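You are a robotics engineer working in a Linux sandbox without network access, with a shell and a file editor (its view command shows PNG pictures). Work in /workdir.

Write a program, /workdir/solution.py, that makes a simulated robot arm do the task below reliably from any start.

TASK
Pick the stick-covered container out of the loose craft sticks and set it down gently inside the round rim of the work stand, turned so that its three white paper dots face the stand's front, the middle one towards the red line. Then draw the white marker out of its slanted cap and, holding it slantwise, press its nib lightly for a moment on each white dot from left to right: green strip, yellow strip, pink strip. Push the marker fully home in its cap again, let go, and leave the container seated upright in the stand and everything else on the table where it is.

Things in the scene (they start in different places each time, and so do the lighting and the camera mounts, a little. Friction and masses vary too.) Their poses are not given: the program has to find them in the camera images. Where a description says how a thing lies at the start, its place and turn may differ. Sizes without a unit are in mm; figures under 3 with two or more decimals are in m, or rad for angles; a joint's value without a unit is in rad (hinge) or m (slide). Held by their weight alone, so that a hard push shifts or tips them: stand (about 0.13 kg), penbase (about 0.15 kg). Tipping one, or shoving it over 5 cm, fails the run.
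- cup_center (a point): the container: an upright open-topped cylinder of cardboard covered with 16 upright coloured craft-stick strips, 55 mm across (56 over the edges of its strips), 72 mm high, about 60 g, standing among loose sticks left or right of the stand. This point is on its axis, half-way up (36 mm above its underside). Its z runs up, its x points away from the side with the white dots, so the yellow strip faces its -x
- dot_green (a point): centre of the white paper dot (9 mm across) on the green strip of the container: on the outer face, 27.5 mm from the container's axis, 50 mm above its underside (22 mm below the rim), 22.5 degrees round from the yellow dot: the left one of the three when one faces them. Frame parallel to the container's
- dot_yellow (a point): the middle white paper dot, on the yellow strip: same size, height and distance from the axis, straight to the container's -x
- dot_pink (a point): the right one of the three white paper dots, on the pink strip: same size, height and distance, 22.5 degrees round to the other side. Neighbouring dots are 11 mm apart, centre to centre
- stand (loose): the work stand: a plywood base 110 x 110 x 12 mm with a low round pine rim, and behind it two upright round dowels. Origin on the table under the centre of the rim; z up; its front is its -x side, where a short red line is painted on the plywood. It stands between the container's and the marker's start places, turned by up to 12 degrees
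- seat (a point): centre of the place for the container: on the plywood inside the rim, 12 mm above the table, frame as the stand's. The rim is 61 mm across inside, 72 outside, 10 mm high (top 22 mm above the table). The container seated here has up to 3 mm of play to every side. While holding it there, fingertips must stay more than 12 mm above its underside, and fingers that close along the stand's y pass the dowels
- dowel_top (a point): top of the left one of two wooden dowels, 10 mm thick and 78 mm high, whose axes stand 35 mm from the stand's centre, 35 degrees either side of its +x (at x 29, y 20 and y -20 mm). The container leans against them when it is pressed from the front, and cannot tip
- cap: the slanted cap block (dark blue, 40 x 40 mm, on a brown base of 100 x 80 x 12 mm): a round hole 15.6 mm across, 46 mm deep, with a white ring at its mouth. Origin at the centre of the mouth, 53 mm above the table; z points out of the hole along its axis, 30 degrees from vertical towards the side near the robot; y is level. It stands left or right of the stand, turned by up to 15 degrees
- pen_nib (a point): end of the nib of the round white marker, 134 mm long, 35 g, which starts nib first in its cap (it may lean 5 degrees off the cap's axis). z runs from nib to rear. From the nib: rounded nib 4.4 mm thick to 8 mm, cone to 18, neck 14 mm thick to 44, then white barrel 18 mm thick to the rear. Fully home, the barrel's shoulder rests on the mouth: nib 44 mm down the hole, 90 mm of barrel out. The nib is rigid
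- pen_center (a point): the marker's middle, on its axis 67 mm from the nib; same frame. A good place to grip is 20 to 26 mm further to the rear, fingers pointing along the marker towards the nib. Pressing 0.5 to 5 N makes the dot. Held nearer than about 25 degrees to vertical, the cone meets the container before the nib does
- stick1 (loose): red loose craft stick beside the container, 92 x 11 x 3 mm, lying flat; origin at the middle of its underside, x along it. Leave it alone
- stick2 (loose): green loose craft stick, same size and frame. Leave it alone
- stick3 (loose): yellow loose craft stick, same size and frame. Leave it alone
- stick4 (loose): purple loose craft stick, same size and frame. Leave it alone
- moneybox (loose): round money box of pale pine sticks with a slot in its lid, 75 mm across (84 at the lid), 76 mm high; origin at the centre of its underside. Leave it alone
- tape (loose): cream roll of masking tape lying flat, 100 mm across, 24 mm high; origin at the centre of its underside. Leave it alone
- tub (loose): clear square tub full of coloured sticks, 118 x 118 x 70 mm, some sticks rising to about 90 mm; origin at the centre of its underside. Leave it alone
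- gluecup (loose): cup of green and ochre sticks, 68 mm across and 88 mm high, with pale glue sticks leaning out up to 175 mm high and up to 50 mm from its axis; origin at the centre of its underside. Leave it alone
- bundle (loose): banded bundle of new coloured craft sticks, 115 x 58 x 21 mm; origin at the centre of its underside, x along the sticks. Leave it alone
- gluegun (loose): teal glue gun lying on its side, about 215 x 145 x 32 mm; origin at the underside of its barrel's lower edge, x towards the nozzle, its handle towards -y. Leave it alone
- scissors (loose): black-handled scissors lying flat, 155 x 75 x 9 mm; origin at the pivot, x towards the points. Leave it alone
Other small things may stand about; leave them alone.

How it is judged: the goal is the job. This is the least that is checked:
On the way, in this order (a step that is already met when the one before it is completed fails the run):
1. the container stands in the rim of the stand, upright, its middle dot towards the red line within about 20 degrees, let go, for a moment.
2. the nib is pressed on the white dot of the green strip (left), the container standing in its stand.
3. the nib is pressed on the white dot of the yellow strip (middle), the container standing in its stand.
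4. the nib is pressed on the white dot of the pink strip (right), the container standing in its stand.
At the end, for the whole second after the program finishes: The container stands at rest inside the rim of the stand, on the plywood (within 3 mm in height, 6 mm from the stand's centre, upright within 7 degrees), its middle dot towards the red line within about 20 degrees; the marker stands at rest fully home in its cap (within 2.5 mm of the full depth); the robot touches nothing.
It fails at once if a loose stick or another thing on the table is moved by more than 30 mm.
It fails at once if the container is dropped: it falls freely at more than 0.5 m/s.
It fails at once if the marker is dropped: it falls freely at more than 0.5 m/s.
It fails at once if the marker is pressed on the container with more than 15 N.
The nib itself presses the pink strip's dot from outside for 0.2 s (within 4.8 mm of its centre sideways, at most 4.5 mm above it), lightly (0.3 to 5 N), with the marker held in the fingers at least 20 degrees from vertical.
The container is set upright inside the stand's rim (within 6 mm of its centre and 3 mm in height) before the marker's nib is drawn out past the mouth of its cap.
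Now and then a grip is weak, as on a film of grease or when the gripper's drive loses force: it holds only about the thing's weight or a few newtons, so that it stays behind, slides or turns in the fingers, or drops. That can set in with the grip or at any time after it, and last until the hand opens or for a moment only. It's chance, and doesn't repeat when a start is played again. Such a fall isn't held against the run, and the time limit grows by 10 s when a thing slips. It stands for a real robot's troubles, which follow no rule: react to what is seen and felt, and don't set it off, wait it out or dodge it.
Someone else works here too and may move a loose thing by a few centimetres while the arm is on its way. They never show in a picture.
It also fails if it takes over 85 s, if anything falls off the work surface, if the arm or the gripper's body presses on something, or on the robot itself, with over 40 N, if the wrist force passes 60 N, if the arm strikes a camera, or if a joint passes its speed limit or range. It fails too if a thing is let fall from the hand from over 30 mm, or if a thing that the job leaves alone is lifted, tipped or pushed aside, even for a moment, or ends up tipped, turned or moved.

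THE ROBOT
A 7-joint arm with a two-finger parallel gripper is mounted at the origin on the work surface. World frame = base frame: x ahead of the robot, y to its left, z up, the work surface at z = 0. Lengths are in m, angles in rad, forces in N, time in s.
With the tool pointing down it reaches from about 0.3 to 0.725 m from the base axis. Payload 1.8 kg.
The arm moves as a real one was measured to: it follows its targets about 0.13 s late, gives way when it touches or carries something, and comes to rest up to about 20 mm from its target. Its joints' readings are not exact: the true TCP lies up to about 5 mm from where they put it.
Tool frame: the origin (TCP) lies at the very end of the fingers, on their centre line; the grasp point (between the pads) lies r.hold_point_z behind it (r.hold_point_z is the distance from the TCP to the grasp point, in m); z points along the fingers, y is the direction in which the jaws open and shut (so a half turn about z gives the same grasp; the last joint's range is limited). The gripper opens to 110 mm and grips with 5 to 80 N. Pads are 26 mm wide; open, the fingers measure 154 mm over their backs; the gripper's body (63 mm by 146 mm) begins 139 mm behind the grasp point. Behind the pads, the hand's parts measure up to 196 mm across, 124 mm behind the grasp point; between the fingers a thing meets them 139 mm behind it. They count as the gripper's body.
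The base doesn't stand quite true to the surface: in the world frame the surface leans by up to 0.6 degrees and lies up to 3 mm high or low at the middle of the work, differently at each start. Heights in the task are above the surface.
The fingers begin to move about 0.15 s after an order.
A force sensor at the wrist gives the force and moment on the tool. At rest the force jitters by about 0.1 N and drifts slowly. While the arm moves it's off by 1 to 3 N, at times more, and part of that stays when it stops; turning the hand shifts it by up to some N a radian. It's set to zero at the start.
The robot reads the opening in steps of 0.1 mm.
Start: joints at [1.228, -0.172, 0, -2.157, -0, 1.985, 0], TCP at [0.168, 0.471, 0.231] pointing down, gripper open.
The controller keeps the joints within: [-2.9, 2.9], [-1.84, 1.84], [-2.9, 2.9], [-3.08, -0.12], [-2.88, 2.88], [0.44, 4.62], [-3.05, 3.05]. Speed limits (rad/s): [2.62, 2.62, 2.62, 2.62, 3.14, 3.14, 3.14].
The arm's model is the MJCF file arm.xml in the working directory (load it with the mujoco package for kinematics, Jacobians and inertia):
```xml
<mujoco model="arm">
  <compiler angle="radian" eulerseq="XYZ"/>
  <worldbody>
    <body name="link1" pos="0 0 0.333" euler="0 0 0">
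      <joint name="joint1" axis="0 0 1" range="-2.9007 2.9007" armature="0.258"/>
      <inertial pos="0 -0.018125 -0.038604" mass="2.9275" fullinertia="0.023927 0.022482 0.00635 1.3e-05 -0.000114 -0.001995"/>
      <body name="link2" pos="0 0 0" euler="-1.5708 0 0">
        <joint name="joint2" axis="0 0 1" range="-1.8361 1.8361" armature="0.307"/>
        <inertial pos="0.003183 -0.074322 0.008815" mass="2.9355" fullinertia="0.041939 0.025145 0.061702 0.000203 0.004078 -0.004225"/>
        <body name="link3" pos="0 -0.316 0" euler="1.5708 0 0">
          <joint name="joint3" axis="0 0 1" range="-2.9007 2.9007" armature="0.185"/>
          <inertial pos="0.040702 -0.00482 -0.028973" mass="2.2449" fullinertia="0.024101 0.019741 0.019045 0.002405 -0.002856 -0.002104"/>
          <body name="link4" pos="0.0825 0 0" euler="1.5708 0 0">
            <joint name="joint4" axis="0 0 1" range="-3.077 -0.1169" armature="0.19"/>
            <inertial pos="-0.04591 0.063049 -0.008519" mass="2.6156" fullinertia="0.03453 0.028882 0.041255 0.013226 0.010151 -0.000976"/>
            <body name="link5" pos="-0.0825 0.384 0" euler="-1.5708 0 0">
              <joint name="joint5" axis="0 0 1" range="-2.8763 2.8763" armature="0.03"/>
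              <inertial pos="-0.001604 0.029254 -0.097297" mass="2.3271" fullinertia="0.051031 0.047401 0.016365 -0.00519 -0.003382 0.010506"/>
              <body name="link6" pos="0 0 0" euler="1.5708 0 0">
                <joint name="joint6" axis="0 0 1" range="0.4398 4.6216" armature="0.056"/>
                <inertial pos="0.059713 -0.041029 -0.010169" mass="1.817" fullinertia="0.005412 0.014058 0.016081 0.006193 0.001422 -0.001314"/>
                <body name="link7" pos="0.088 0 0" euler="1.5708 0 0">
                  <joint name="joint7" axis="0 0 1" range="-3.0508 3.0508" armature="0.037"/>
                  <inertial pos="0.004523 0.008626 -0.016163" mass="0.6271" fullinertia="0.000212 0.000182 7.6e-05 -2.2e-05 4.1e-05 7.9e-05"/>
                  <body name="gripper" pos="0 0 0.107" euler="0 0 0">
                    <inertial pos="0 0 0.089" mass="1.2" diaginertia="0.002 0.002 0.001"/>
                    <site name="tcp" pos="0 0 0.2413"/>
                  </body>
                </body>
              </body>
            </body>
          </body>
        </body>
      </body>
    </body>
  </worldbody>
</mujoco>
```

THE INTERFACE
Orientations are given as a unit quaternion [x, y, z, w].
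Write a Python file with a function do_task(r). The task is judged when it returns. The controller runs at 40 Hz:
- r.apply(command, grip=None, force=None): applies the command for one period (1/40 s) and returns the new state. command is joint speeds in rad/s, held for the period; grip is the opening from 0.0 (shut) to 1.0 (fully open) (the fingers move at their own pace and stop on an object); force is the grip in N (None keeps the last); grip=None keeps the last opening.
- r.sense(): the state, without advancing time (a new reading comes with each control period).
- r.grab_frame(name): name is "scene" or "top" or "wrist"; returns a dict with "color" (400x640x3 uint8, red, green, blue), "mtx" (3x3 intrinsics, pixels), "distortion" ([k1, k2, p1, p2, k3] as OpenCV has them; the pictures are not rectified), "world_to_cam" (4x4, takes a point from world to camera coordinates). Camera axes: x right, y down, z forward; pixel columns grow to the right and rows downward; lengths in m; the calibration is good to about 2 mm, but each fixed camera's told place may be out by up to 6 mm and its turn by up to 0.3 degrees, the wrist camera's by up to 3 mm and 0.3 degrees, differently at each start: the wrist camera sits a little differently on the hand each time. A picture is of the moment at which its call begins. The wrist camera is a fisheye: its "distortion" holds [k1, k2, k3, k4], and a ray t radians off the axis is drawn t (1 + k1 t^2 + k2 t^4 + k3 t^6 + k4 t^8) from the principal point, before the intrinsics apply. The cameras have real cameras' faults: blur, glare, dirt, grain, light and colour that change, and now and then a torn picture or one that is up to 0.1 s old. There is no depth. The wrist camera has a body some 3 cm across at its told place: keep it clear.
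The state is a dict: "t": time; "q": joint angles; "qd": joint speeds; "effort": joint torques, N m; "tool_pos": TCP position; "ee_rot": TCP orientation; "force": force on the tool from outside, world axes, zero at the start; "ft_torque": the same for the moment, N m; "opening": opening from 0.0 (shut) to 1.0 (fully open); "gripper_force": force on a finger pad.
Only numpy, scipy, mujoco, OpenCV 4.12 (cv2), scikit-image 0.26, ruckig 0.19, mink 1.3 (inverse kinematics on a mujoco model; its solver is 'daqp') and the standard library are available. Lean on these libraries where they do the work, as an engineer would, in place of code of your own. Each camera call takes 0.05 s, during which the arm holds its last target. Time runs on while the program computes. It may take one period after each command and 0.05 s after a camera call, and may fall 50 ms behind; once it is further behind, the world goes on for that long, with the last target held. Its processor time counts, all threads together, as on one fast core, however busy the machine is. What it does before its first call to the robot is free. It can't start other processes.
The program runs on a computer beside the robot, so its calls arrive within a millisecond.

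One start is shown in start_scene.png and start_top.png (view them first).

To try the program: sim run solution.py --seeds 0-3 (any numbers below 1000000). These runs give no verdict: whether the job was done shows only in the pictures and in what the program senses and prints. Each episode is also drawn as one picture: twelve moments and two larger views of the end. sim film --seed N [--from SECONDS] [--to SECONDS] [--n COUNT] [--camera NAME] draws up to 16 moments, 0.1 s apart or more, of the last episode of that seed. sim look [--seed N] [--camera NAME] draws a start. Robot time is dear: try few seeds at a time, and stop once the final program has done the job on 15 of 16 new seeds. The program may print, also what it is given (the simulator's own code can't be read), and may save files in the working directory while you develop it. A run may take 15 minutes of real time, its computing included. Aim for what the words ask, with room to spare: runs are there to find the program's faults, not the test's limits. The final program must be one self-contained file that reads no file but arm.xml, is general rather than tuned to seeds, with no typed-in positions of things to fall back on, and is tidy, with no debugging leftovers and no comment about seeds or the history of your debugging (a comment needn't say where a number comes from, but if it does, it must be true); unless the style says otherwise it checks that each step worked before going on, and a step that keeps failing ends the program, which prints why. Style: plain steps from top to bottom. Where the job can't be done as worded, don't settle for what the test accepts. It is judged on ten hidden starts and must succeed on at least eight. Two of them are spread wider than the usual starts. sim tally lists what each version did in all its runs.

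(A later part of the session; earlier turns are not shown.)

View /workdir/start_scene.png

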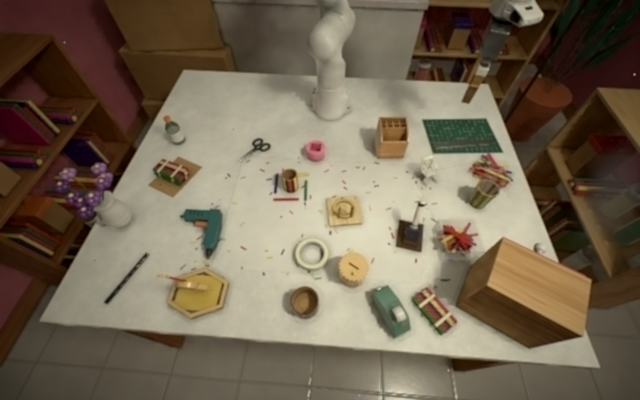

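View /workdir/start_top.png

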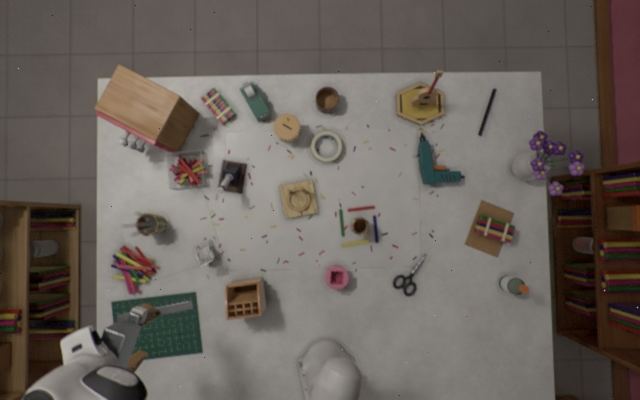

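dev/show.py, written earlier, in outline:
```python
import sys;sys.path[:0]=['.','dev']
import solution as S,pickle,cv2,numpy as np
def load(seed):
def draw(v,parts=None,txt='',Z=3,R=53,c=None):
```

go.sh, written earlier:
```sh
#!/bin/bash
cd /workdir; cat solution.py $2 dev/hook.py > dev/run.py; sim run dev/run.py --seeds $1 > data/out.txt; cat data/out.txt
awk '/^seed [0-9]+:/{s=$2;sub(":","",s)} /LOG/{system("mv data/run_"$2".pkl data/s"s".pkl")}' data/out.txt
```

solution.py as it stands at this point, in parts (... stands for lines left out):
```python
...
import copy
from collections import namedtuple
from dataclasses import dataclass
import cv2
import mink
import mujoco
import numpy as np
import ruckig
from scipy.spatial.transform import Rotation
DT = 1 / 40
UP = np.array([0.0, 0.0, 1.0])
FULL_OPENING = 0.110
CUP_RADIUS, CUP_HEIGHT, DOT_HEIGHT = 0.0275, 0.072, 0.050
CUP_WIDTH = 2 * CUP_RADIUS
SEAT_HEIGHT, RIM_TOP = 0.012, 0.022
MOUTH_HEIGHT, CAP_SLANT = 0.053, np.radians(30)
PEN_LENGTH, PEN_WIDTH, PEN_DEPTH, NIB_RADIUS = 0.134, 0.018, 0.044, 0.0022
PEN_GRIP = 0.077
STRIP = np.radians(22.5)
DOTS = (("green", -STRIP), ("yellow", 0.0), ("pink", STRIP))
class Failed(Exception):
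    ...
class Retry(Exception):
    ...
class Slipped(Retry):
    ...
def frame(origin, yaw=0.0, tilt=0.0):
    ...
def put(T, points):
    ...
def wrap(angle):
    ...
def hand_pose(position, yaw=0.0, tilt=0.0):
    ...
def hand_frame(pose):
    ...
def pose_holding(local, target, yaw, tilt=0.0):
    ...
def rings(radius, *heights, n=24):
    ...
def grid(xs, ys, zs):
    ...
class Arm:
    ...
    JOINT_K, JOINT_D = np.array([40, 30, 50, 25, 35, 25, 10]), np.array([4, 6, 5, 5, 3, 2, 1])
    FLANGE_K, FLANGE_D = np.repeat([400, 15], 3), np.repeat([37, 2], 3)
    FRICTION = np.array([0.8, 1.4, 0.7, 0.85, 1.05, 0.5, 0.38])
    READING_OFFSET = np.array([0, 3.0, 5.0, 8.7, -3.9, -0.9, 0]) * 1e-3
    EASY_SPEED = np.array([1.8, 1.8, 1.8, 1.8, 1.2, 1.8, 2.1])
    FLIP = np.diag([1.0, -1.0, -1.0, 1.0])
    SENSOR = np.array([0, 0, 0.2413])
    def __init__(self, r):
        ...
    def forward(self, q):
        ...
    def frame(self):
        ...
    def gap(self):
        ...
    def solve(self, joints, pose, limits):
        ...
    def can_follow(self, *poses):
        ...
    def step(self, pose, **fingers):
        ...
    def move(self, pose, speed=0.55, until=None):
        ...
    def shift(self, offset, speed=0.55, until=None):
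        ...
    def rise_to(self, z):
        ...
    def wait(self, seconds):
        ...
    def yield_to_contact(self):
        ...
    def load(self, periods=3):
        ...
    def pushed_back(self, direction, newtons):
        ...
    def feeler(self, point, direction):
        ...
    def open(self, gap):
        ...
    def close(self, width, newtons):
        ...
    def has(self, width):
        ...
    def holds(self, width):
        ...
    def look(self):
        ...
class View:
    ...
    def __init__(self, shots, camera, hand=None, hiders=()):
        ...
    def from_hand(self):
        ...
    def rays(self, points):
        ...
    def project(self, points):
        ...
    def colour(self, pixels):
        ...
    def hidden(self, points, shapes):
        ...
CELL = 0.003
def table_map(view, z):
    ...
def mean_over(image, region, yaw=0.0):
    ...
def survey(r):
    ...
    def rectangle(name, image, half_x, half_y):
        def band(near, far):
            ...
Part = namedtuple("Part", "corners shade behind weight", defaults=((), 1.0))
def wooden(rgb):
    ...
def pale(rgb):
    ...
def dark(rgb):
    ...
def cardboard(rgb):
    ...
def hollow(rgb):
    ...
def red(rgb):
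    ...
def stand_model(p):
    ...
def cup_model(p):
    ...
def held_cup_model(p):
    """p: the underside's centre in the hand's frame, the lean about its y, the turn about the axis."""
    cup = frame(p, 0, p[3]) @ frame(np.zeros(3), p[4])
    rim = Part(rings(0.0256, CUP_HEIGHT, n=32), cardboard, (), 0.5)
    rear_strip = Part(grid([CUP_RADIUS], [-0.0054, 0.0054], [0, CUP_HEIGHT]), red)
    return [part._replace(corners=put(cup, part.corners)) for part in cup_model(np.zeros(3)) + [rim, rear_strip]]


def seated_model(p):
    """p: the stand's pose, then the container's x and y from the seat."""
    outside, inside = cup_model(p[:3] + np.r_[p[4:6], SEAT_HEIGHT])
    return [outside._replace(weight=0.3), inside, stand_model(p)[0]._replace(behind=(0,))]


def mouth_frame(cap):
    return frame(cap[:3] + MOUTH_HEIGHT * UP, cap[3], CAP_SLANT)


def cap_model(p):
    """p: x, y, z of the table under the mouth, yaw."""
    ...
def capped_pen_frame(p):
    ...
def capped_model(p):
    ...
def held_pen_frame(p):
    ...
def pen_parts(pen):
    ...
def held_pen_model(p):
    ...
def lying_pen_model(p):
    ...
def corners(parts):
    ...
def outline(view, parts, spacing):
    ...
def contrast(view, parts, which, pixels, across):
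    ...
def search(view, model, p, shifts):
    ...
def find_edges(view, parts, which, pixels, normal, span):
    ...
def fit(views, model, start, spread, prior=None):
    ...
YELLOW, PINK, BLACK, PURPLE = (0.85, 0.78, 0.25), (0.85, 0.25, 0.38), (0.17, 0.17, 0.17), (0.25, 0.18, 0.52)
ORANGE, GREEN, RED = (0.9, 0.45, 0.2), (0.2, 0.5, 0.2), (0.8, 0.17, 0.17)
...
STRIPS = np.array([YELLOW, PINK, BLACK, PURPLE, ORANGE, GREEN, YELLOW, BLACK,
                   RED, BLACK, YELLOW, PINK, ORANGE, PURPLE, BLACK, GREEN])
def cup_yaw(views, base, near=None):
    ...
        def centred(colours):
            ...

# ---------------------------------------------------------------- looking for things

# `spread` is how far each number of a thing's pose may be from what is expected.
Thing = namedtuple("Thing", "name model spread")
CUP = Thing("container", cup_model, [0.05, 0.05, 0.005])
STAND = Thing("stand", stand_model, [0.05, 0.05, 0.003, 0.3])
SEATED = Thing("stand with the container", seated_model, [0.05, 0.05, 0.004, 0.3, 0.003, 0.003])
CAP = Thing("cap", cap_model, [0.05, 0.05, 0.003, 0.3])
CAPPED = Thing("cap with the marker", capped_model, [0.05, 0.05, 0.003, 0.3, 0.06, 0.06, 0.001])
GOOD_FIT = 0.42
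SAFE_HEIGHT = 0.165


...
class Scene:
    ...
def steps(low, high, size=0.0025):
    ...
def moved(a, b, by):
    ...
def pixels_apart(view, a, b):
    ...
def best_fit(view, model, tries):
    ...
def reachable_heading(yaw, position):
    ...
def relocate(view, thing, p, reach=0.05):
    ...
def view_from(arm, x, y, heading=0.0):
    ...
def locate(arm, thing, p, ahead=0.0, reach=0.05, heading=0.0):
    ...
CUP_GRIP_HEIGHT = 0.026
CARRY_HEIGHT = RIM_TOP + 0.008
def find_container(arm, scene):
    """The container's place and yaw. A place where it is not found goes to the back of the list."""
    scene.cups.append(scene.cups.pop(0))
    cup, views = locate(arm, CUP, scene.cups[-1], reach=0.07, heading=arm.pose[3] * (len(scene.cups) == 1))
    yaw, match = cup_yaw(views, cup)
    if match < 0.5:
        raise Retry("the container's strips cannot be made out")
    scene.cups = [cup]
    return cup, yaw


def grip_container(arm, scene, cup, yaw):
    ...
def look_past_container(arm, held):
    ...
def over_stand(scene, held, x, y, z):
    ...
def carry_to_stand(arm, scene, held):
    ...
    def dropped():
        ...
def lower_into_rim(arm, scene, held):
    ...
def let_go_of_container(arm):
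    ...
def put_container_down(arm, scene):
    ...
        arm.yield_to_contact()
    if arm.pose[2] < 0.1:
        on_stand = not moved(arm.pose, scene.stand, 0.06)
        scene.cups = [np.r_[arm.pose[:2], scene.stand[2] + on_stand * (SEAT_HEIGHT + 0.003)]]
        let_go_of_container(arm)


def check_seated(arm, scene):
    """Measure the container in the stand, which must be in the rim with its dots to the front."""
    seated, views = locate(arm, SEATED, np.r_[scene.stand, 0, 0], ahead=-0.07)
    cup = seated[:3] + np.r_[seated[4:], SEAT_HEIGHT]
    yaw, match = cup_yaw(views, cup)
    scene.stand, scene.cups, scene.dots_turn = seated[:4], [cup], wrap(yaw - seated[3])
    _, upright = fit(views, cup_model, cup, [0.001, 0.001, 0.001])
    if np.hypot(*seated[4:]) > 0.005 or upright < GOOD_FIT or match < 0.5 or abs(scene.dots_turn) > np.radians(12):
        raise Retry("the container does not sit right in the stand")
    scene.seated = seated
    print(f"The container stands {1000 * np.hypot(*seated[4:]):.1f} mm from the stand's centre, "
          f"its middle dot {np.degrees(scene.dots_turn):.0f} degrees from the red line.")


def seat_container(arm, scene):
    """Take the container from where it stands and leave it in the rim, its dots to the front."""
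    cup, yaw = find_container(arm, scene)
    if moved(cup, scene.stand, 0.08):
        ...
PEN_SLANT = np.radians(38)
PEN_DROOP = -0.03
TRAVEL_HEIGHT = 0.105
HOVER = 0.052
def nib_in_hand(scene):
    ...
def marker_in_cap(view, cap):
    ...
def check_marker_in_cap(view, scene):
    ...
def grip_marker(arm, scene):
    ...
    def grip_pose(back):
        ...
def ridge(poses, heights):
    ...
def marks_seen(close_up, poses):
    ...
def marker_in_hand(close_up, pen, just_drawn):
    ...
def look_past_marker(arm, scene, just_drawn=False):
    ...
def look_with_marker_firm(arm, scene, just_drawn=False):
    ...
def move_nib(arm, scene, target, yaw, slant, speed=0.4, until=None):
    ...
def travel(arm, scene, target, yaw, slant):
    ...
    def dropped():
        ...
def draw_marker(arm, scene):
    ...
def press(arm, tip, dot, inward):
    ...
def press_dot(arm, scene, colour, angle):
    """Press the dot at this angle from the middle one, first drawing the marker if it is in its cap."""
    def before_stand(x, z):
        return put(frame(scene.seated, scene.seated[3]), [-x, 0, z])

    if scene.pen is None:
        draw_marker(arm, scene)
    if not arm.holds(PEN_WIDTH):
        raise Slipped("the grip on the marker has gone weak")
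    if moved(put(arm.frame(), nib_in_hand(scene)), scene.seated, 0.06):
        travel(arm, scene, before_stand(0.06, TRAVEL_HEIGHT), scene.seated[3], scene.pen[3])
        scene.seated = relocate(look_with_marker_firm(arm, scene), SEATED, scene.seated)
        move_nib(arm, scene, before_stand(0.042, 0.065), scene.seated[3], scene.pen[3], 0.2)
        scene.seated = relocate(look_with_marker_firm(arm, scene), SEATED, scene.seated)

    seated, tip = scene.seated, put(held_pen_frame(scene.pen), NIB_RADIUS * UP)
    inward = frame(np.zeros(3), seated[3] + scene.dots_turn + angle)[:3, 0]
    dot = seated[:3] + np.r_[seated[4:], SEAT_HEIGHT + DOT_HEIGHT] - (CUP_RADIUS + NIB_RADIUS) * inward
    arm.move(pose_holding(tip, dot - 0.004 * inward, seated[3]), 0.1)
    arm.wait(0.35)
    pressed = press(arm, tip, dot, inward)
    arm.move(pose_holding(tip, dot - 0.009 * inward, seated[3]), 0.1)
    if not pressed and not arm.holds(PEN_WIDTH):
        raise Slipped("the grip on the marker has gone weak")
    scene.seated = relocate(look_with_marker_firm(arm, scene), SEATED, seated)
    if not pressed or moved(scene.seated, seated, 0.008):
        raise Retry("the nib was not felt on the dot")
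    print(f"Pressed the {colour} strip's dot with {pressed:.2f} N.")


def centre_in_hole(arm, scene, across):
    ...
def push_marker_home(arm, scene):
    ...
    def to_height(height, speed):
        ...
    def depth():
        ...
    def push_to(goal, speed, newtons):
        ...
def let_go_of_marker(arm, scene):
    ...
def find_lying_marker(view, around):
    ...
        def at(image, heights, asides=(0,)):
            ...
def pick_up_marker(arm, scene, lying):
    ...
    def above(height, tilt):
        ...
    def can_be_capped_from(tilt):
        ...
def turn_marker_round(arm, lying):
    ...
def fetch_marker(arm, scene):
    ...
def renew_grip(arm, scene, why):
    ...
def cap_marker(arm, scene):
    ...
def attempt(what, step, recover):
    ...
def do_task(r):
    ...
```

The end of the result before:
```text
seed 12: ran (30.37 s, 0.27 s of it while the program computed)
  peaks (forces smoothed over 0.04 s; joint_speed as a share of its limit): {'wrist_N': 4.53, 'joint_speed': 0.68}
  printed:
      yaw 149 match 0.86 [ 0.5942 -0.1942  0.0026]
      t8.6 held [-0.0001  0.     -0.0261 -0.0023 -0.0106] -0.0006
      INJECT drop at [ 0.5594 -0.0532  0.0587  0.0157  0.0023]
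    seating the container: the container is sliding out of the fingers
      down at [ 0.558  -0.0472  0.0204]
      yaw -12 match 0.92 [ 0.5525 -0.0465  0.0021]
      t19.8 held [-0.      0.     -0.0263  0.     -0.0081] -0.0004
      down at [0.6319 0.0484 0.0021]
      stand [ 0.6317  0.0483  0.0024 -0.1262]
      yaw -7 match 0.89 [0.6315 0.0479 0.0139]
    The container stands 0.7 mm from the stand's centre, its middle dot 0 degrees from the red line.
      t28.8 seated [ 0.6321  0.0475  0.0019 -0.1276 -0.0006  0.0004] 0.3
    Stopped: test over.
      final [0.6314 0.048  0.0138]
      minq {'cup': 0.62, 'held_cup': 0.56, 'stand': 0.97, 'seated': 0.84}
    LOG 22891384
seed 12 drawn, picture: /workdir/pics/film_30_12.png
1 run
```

```bash
cd /workdir && (echo "WHEN=143;LEN=14;TMAX=50"; cat dev/cdrop.py) > dev/x.py; dev/go.sh 13 dev/x.py
```

```text
seed 13: ran (19.38 s, 0.41 s of it while the program computed)
  peaks (forces smoothed over 0.04 s; joint_speed as a share of its limit): {'wrist_N': 5.49, 'joint_speed': 0.54}; upsets: ['stand was moved 32 mm at 2.2 s']
  printed:
      yaw 15 match 0.94 [ 0.5158 -0.2312 -0.0004]
    The grip is weak: gripping again.
      t8.8 held [-0.0004  0.     -0.0263 -0.0015 -0.0061] 0.0014
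      INJECT drop at [ 0.5788 -0.0034  0.0518 -0.0879  0.0015]
      down at [ 0.5788 -0.0032  0.01  ]
      stand [ 0.5784 -0.0033 -0.0005 -0.0939]
      yaw -5 match 0.94 [ 0.5792 -0.0039  0.0123]
    The container stands 0.5 mm from the stand's centre, its middle dot 0 degrees from the red line.
      t17.9 seated [ 0.5788 -0.0037  0.0003 -0.0874  0.0004 -0.0003] 0.0
    Stopped: test over.
      WEAK [ 7.5    54.1538  5.1153] [ 7.575  54.2813  4.8601] 0.1
      final [ 0.5792 -0.004   0.0117]
      minq {'cup': 0.7, 'held_cup': 0.59, 'stand': 0.97, 'seated': 0.91}
    LOG 22996886
seed 13 drawn, picture: /workdir/pics/film_31_13.png
1 run
```

```bash
cd /workdir && (echo "WHEN=116;LEN=14;TMAX=50"; cat dev/cdrop.py) > dev/x.py; dev/go.sh 13 dev/x.py; python dev/show.py 13
```

View /workdir/data/m.png

```text
seed 13: ran (18.9 s, 0.33 s of it while the program computed)
  peaks (forces smoothed over 0.04 s; joint_speed as a share of its limit): {'wrist_N': 4.18, 'joint_speed': 0.54}; upsets: ['stand was moved 32 mm at 2.1 s']
  printed:
      yaw 15 match 0.93 [ 0.5158 -0.2312 -0.0004]
      t7.5 held [-0.0005  0.     -0.0264 -0.0016 -0.0062] 0.0014
      INJECT drop at [ 0.5734 -0.0035  0.0561 -0.0849  0.0016]
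      down at [ 0.5782 -0.0024  0.0224]
      stand [ 0.5785 -0.0034 -0.0003 -0.0895]
      yaw -10 match 0.51 [ 0.5864 -0.0026  0.0156]
    The container stands 4.3 mm from the stand's centre, its middle dot -5 degrees from the red line.
      t17.4 seated [ 0.5821 -0.0029  0.0036 -0.0856  0.0043  0.0003] -5.1
    Stopped: test over.
      final [ 0.5857 -0.0028  0.0164]
      minq {'cup': 0.56, 'held_cup': 0.43, 'stand': 0.98, 'seated': 0.88}
    LOG 23085575
seed 13 drawn, picture: /workdir/pics/film_32_13.png
1 run
```

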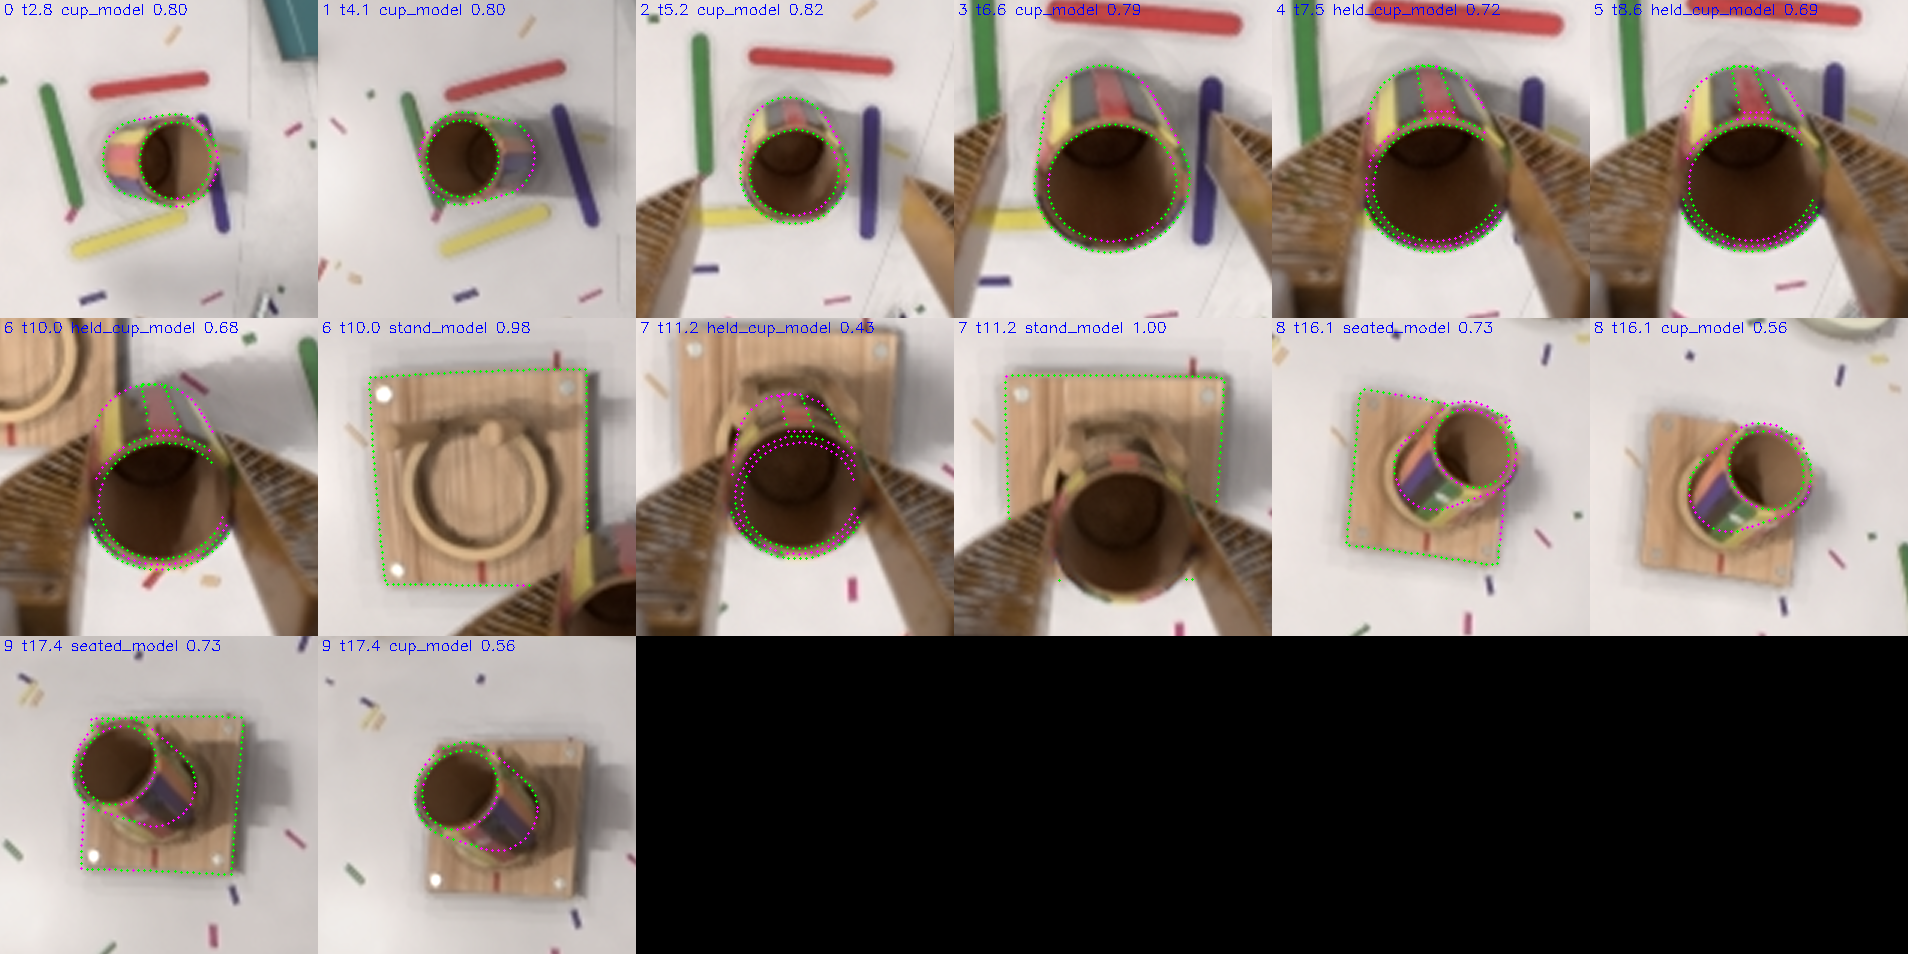

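```bash
cd /workdir && cp data/s13.pkl data/s913.pkl && cat > dev/t_lean.py <<'E'
import sys;sys.path[:0]=['.','dev']
from show import *
from solution import *
import time
def cf(p):
    lean=np.eye(4);lean[:3,:3]=Rotation.from_rotvec([p[3],p[4],0]).as_matrix()
    return frame(p[:3]+CUP_HEIGHT*UP)@lean@frame(-CUP_HEIGHT*UP)
def lm(p): return [part._replace(corners=put(cf(p),part.corners)) for part in cup_model(np.zeros(3))]
for s in [1,2,3,4,5,6,7,8,9,11,12,913]:
    L=load(s)
    for f in L['fits']:
        if f['model'] in('seated_model','cup_model') and len(f['views'])==2 and f['spread'][0]>0.01:
            V=[L['V'][i] for i in f['views']]
            for v,h,c in zip(V,f['hiders'],f['cams']): v.hiders=h;v.to_camera=c
            p=f['p'];cup=p[:3]+np.r_[p[4:],SEAT_HEIGHT] if len(p)>3 else p
            t=time.time()
            R=[fit(V,lm,np.r_[cup,l],[0.005,0.005,0.005,0.05,0.05]) for l in ([0,0],[0,.17],[0,-.17],[.17,0],[-.17,0])]
            print(s,f['model'][:6],'dz',((p[2]-f['start'][2])*1e3).round(1),((R[0][0][:3]-cup)*1e3).round(1),[(r[0][3:].round(2).tolist(),float(round(r[1],2))) for r in R],round(time.time()-t,2))
E
python dev/t_lean.py
```

```text
1 cup_mo dz -1.6 [ 0.1  0.1 -0.1] [([-0.0, 0.01], 0.8), ([-0.0, 0.02], 0.81), ([-0.02, -0.07], 0.68), ([0.01, 0.01], 0.82), ([-0.01, 0.0], 0.77)] 0.15
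1 seated dz 0.2 [ 0.3 -0.  -0.6] [([-0.01, 0.03], 0.71), ([-0.0, 0.05], 0.73), ([-0.01, -0.09], 0.68), ([0.01, 0.04], 0.72), ([-0.02, 0.04], 0.7)] 0.11
2 cup_mo dz -3.8 [ 0.   0.  -0.2] [([-0.0, -0.0], 0.74), ([-0.0, 0.02], 0.71), ([0.0, -0.02], 0.75), ([0.02, -0.0], 0.76), ([-0.09, -0.0], 0.63)] 0.1
2 seated dz 3.4 [ 0.2 -0.2 -1. ] [([0.01, 0.02], 0.69), ([0.0, 0.06], 0.68), ([-0.01, -0.14], 0.64), ([0.03, 0.03], 0.71), ([-0.05, 0.05], 0.66)] 0.1
3 cup_mo dz -4.5 [ 0.1  0.1 -0.3] [([-0.01, 0.01], 0.77), ([-0.01, 0.02], 0.78), ([-0.0, -0.0], 0.77), ([0.01, 0.01], 0.75), ([-0.02, 0.01], 0.76)] 0.1
3 seated dz 2.3 [ 0.1 -0.1 -0.8] [([-0.0, 0.03], 0.72), ([-0.01, 0.05], 0.7), ([0.0, -0.17], 0.61), ([0.02, 0.03], 0.69), ([-0.04, 0.04], 0.68)] 0.1
4 cup_mo dz -2.2 [ 0.  -0.  -0.1] [([-0.0, 0.02], 0.68), ([0.0, 0.11], 0.69), ([0.01, -0.11], 0.74), ([0.09, 0.01], 0.65), ([-0.1, -0.01], 0.64)] 0.1
4 seated dz 1.3 [ 0.3  0.1 -0.6] [([-0.0, 0.05], 0.69), ([-0.0, 0.06], 0.71), ([-0.0, -0.21], 0.55), ([0.17, -0.02], 0.53), ([-0.03, 0.05], 0.67)] 0.1
5 cup_mo dz -1.5 [-0. -0.  0.] [([0.01, -0.0], 0.77), ([0.01, 0.01], 0.78), ([-0.02, -0.04], 0.74), ([0.02, 0.0], 0.79), ([-0.06, -0.03], 0.72)] 0.1
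5 seated dz 0.4 [ 0.4 -0.1 -0.3] [([0.01, 0.03], 0.71), ([0.0, 0.06], 0.71), ([-0.01, -0.16], 0.63), ([0.02, 0.04], 0.66), ([-0.18, 0.02], 0.51)] 0.09
6 cup_mo dz 2.7 [-0.  -0.1 -0. ] [([0.01, -0.01], 0.65), ([0.01, 0.04], 0.68), ([0.01, -0.1], 0.72), ([0.05, -0.03], 0.66), ([-0.1, -0.06], 0.55)] 0.15
6 seated dz 1.3 [ 0.2  0.  -0.6] [([0.0, 0.05], 0.7), ([0.0, 0.06], 0.73), ([0.0, -0.16], 0.58), ([0.14, -0.03], 0.48), ([-0.14, -0.0], 0.47)] 0.14
7 cup_mo dz -1.7 [ 0.1 -0.1 -0.1] [([0.01, 0.01], 0.66), ([-0.01, 0.09], 0.64), ([0.01, -0.01], 0.68), ([0.08, 0.03], 0.57), ([-0.07, 0.06], 0.59)] 0.13
7 cup_mo dz 3.5 [-0.1 -0.1  0.1] [([0.01, -0.01], 0.72), ([-0.01, 0.11], 0.71), ([0.01, -0.03], 0.71), ([0.02, -0.01], 0.73), ([-0.11, 0.02], 0.63)] 0.11
7 seated dz -1.0 [-0.  -0.1 -0.3] [([-0.01, 0.06], 0.72), ([-0.01, 0.07], 0.73), ([-0.02, -0.2], 0.49), ([0.15, -0.04], 0.53), ([-0.1, 0.04], 0.58)] 0.13
8 cup_mo dz -2.1 [-0.1 -0.  -0.1] [([0.0, -0.0], 0.66), ([0.0, 0.01], 0.65), ([0.02, -0.06], 0.61), ([0.07, -0.03], 0.57), ([-0.01, -0.0], 0.68)] 0.13
8 seated dz 1.1 [ 0.4 -0.  -0.9] [([-0.0, 0.03], 0.62), ([-0.0, 0.05], 0.65), ([0.0, -0.11], 0.64), ([0.19, -0.02], 0.47), ([-0.02, 0.03], 0.59)] 0.15
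9 cup_mo dz -2.0 [-0.  -0.  -0.2] [([-0.0, -0.0], 0.78), ([0.01, 0.02], 0.77), ([-0.03, -0.06], 0.72), ([0.07, -0.01], 0.75), ([-0.07, -0.04], 0.73)] 0.11
9 seated dz 0.9 [ 0.3 -0.1 -0.9] [([-0.01, 0.02], 0.76), ([-0.01, 0.05], 0.71), ([-0.02, -0.11], 0.7), ([0.08, 0.02], 0.62), ([-0.03, 0.03], 0.71)] 0.09
11 cup_mo dz -5.5 [-0.   0.  -0.1] [([0.0, -0.01], 0.81), ([-0.0, 0.01], 0.81), ([0.01, -0.09], 0.71), ([0.01, -0.01], 0.8), ([-0.01, -0.0], 0.81)] 0.11
11 seated dz 1.1 [ 0.4 -0.1 -0.7] [([0.01, 0.03], 0.7), ([-0.0, 0.05], 0.69), ([0.01, -0.14], 0.59), ([0.02, 0.03], 0.68), ([-0.04, 0.05], 0.65)] 0.11
12 cup_mo dz 2.6 [-0.1 -0.  -0. ] [([0.01, -0.0], 0.75), ([0.01, 0.01], 0.73), ([0.01, -0.02], 0.76), ([0.06, 0.0], 0.73), ([-0.01, -0.01], 0.77)] 0.11
12 cup_mo dz -0.2 [-0.1 -0.  -0.2] [([0.0, -0.01], 0.79), ([0.01, 0.0], 0.78), ([0.0, -0.02], 0.79), ([0.02, -0.01], 0.75), ([-0.01, -0.01], 0.79)] 0.1
12 seated dz -0.5 [0.  0.2 0.5] [([-0.0, 0.04], 0.7), ([-0.0, 0.05], 0.68), ([0.02, -0.17], 0.53), ([0.07, 0.01], 0.53), ([-0.09, 0.02], 0.58)] 0.12
913 cup_mo dz -0.4 [ 0.  -0.  -0.1] [([-0.0, 0.0], 0.8), ([-0.0, 0.01], 0.78), ([-0.0, -0.01], 0.79), ([0.01, 0.0], 0.79), ([-0.06, 0.01], 0.73)] 0.13
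913 seated dz 3.9 [-0.5 -0.1  1.8] [([-0.0, 0.03], 0.57), ([-0.01, 0.14], 0.66), ([-0.04, -0.11], 0.44), ([0.07, 0.01], 0.45), ([-0.21, 0.04], 0.48)] 0.12
```

```bash
cd /workdir && cat > dev/t_lean.py <<'E'
import sys;sys.path[:0]=['.','dev']
from show import *
from solution import *
def rm(p):
    outside, inside = cup_model(p[:3] + p[4:] + SEAT_HEIGHT*UP)
    return [outside._replace(weight=0.3), inside, stand_model(p)[0]._replace(behind=(0,))]
for s in [1,2,3,4,5,6,7,8,9,11,12,913]:
    L=load(s)
    for f in L['fits']:
        if f['model'] in('seated_model',) and len(f['views'])==2 and f['spread'][0]>0.01:
            V=[L['V'][i] for i in f['views']]
            for v,h,c in zip(V,f['hiders'],f['cams']): v.hiders=h;v.to_camera=c
            p=f['p'];q,k=fit(V,rm,np.r_[p,0],[.01,.01,.01,.1,.01,.01,.01])
            cup=q[:3]+q[4:]+SEAT_HEIGHT*UP
            print(s,(p[4:]*1e3).round(1),(q[4:]*1e3).round(1),round(k,2),((q[2]-f['start'][2])*1e3).round(1),cup_yaw(V,cup))
E
python dev/t_lean.py
```

```text
1 [-0.1  0.7] [ 0.1  0.6 -0.9] 0.87 0.8 (np.float64(0.1919862177193763), np.float64(0.8906271800426091))
2 [-1.1 -0.4] [-0.7 -0.5 -1.9] 0.89 4.5 (np.float64(-0.12217304763960257), np.float64(0.9276483068974984))
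3 [-1.2  0.3] [-0.8  0.3 -1.6] 0.88 3.1 (np.float64(0.05235987755982974), np.float64(0.9338804396846425))
4 [-0.1 -0.2] [ 0.  -0.1 -0.7] 0.88 1.7 (np.float64(-0.034906585039886195), np.float64(0.9195896864896915))
5 [ 0.2 -0.1] [ 0.4 -0.1 -0.6] 0.87 0.8 (np.float64(-0.05235987755983018), np.float64(0.921336284541981))
6 [ 0.6 -0. ] [ 0.9 -0.  -1.4] 0.84 2.2 (np.float64(-0.034906585039886195), np.float64(0.9110204112044271))
7 [0.4 0. ] [ 0.5 -0.  -0.4] 0.88 -0.9 (np.float64(-0.12217304763960257), np.float64(0.9081001452294926))
8 [-0.6  0.5] [-0.4  0.6 -1.5] 0.81 2.0 (np.float64(0.13962634015954656), np.float64(0.9234881607822323))
9 [-0.3  1. ] [-0.1  1.  -1.3] 0.91 1.6 (np.float64(0.12217304763960302), np.float64(0.9382708273099529))
11 [-0.7 -0.2] [-0.4 -0.2 -1.3] 0.85 1.9 (np.float64(-0.17453292519943275), np.float64(0.8283464728572909))
12 [-0.6  0.4] [-0.8  0.6  1.2] 0.83 -0.9 (np.float64(-0.12217304763960257), np.float64(0.8839546609641691))
913 [4.3 0.3] [4.6 0.7 7.2] 0.81 1.4 (np.float64(-0.17453292519943275), np.float64(0.49970192046019574))
```

```bash
cd /workdir && python - <<'E'
exec(open('dev/ed.py').read())
between('def seated_model','def mouth_frame','''def seated_cup(p):
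    """The centre of the container's underside, for a pose of seated_model."""
    return p[:3] + p[4:] + SEAT_HEIGHT * UP


def seated_model(p):
    """p: the stand's pose, then the container's x, y and z from the seat."""
    outside, inside = cup_model(seated_cup(p))
    return [outside._replace(weight=0.3), inside, stand_model(p)[0]._replace(behind=(0,))]


''')
rep("[0.05, 0.05, 0.004, 0.3, 0.003, 0.003])","[0.05, 0.05, 0.004, 0.3, 0.003, 0.003, 0.00001])")
between('def check_seated','    print(f"The container stands','''def check_seated(arm, scene):
    """Measure the container in the stand, which must be down in the rim with its dots to the front."""
    seated, views = locate(arm, SEATED, np.r_[scene.stand, 0, 0, 0], ahead=-0.07)
    unforced, _ = fit(views, seated_model, seated, [0.01, 0.01, 0.01, 0.1, 0.01, 0.01, 0.01])
    scene.stand, scene.cups = np.r_[unforced[:2], scene.stand[2], unforced[3]], [seated_cup(unforced)]
    if np.hypot(*unforced[4:6]) > 0.004 or unforced[6] > 0.003:
        raise Retry("the container is not down in the rim")
    yaw, match = cup_yaw(views, seated_cup(seated))
    scene.dots_turn = wrap(yaw - seated[3])
    if match < 0.5 or abs(scene.dots_turn) > np.radians(12):
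        raise Retry("the container's dots do not face the front")
    scene.stand, scene.seated = seated[:4], seated
''')
rep("seated[:3] + np.r_[seated[4:], SEAT_HEIGHT + DOT_HEIGHT] - (CUP","seated_cup(seated) + DOT_HEIGHT * UP - (CUP")
rep("np.hypot(*seated[4:]):.1f","np.hypot(*seated[4:6]):.1f")
rep('''    yaw, match = cup_yaw(views, cup)
    if match < 0.5:
''','''    yaw, match = cup_yaw(views, cup)
    if match < 0.7:  # if it leans, its strips lie aside of its top
        yaw, match = max((cup_yaw(views, cup + aside) for aside in [0, *rings(0.008, 0, n=6)]), key=lambda m: m[1])
    if match < 0.5:
''')
save()
E
(echo "WHEN=116;LEN=14;TMAX=50"; cat dev/cdrop.py) > dev/x.py; dev/go.sh 13 dev/x.py; python dev/show.py 13 6 40
```

View /workdir/data/m.png

```text
seed 13: ran (33.64 s, 0.37 s of it while the program computed)
  peaks (forces smoothed over 0.04 s; joint_speed as a share of its limit): {'wrist_N': 4.33, 'joint_speed': 0.54}; upsets: ['stand was moved 32 mm at 2.1 s']
  printed:
      yaw 15 match 0.93 [ 0.5158 -0.2312 -0.0004]
      t7.5 held [-0.0004  0.     -0.0264 -0.0013 -0.0041] 0.0014
      INJECT drop at [ 0.5733 -0.0034  0.0559 -0.0872  0.0013]
      down at [ 0.5782 -0.0023  0.0221]
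      stand [ 0.5785 -0.0033 -0.0006 -0.0913]
    seating the container: the container is not down in the rim
      yaw -107 match 0.50 [ 0.5857 -0.0025  0.018 ]
      yaw -107 match 0.50 [ 0.5857 -0.0025  0.018 ]
      yaw 152 match 0.37 [ 0.5937 -0.0025  0.018 ]
      yaw -110 match 0.56 [0.5897 0.0045 0.018 ]
      yaw 1 match 0.86 [0.5817 0.0045 0.018 ]
      yaw -3 match 0.86 [ 0.5777 -0.0025  0.018 ]
      yaw -10 match 0.71 [ 0.5817 -0.0094  0.018 ]
      yaw -113 match 0.41 [ 0.5897 -0.0094  0.018 ]
      t23.1 held [-0.0049  0.     -0.0259 -0.0687 -0.0826] 0.0011
      down at [ 0.5827 -0.0028  0.0016]
      stand [ 0.5826 -0.0026 -0.001  -0.0863]
      yaw -5 match 0.95 [ 0.5782 -0.0041  0.0124]
    The container stands 3.6 mm from the stand's centre, its middle dot -0 degrees from the red line.
      t32.1 seated [ 0.5817 -0.0035  0.0004 -0.0846 -0.0035 -0.0007 -0.    ] -0.2
    Stopped: test over.
      final [ 0.5816 -0.0034  0.0009 -0.0843 -0.0033 -0.0007 -0.001 ]
      minq {'cup': 0.6, 'held_cup': 0.45, 'stand': 0.95, 'seated': 0.87}
    LOG 23291972
seed 13 drawn, picture: /workdir/pics/film_33_13.png
1 run
```

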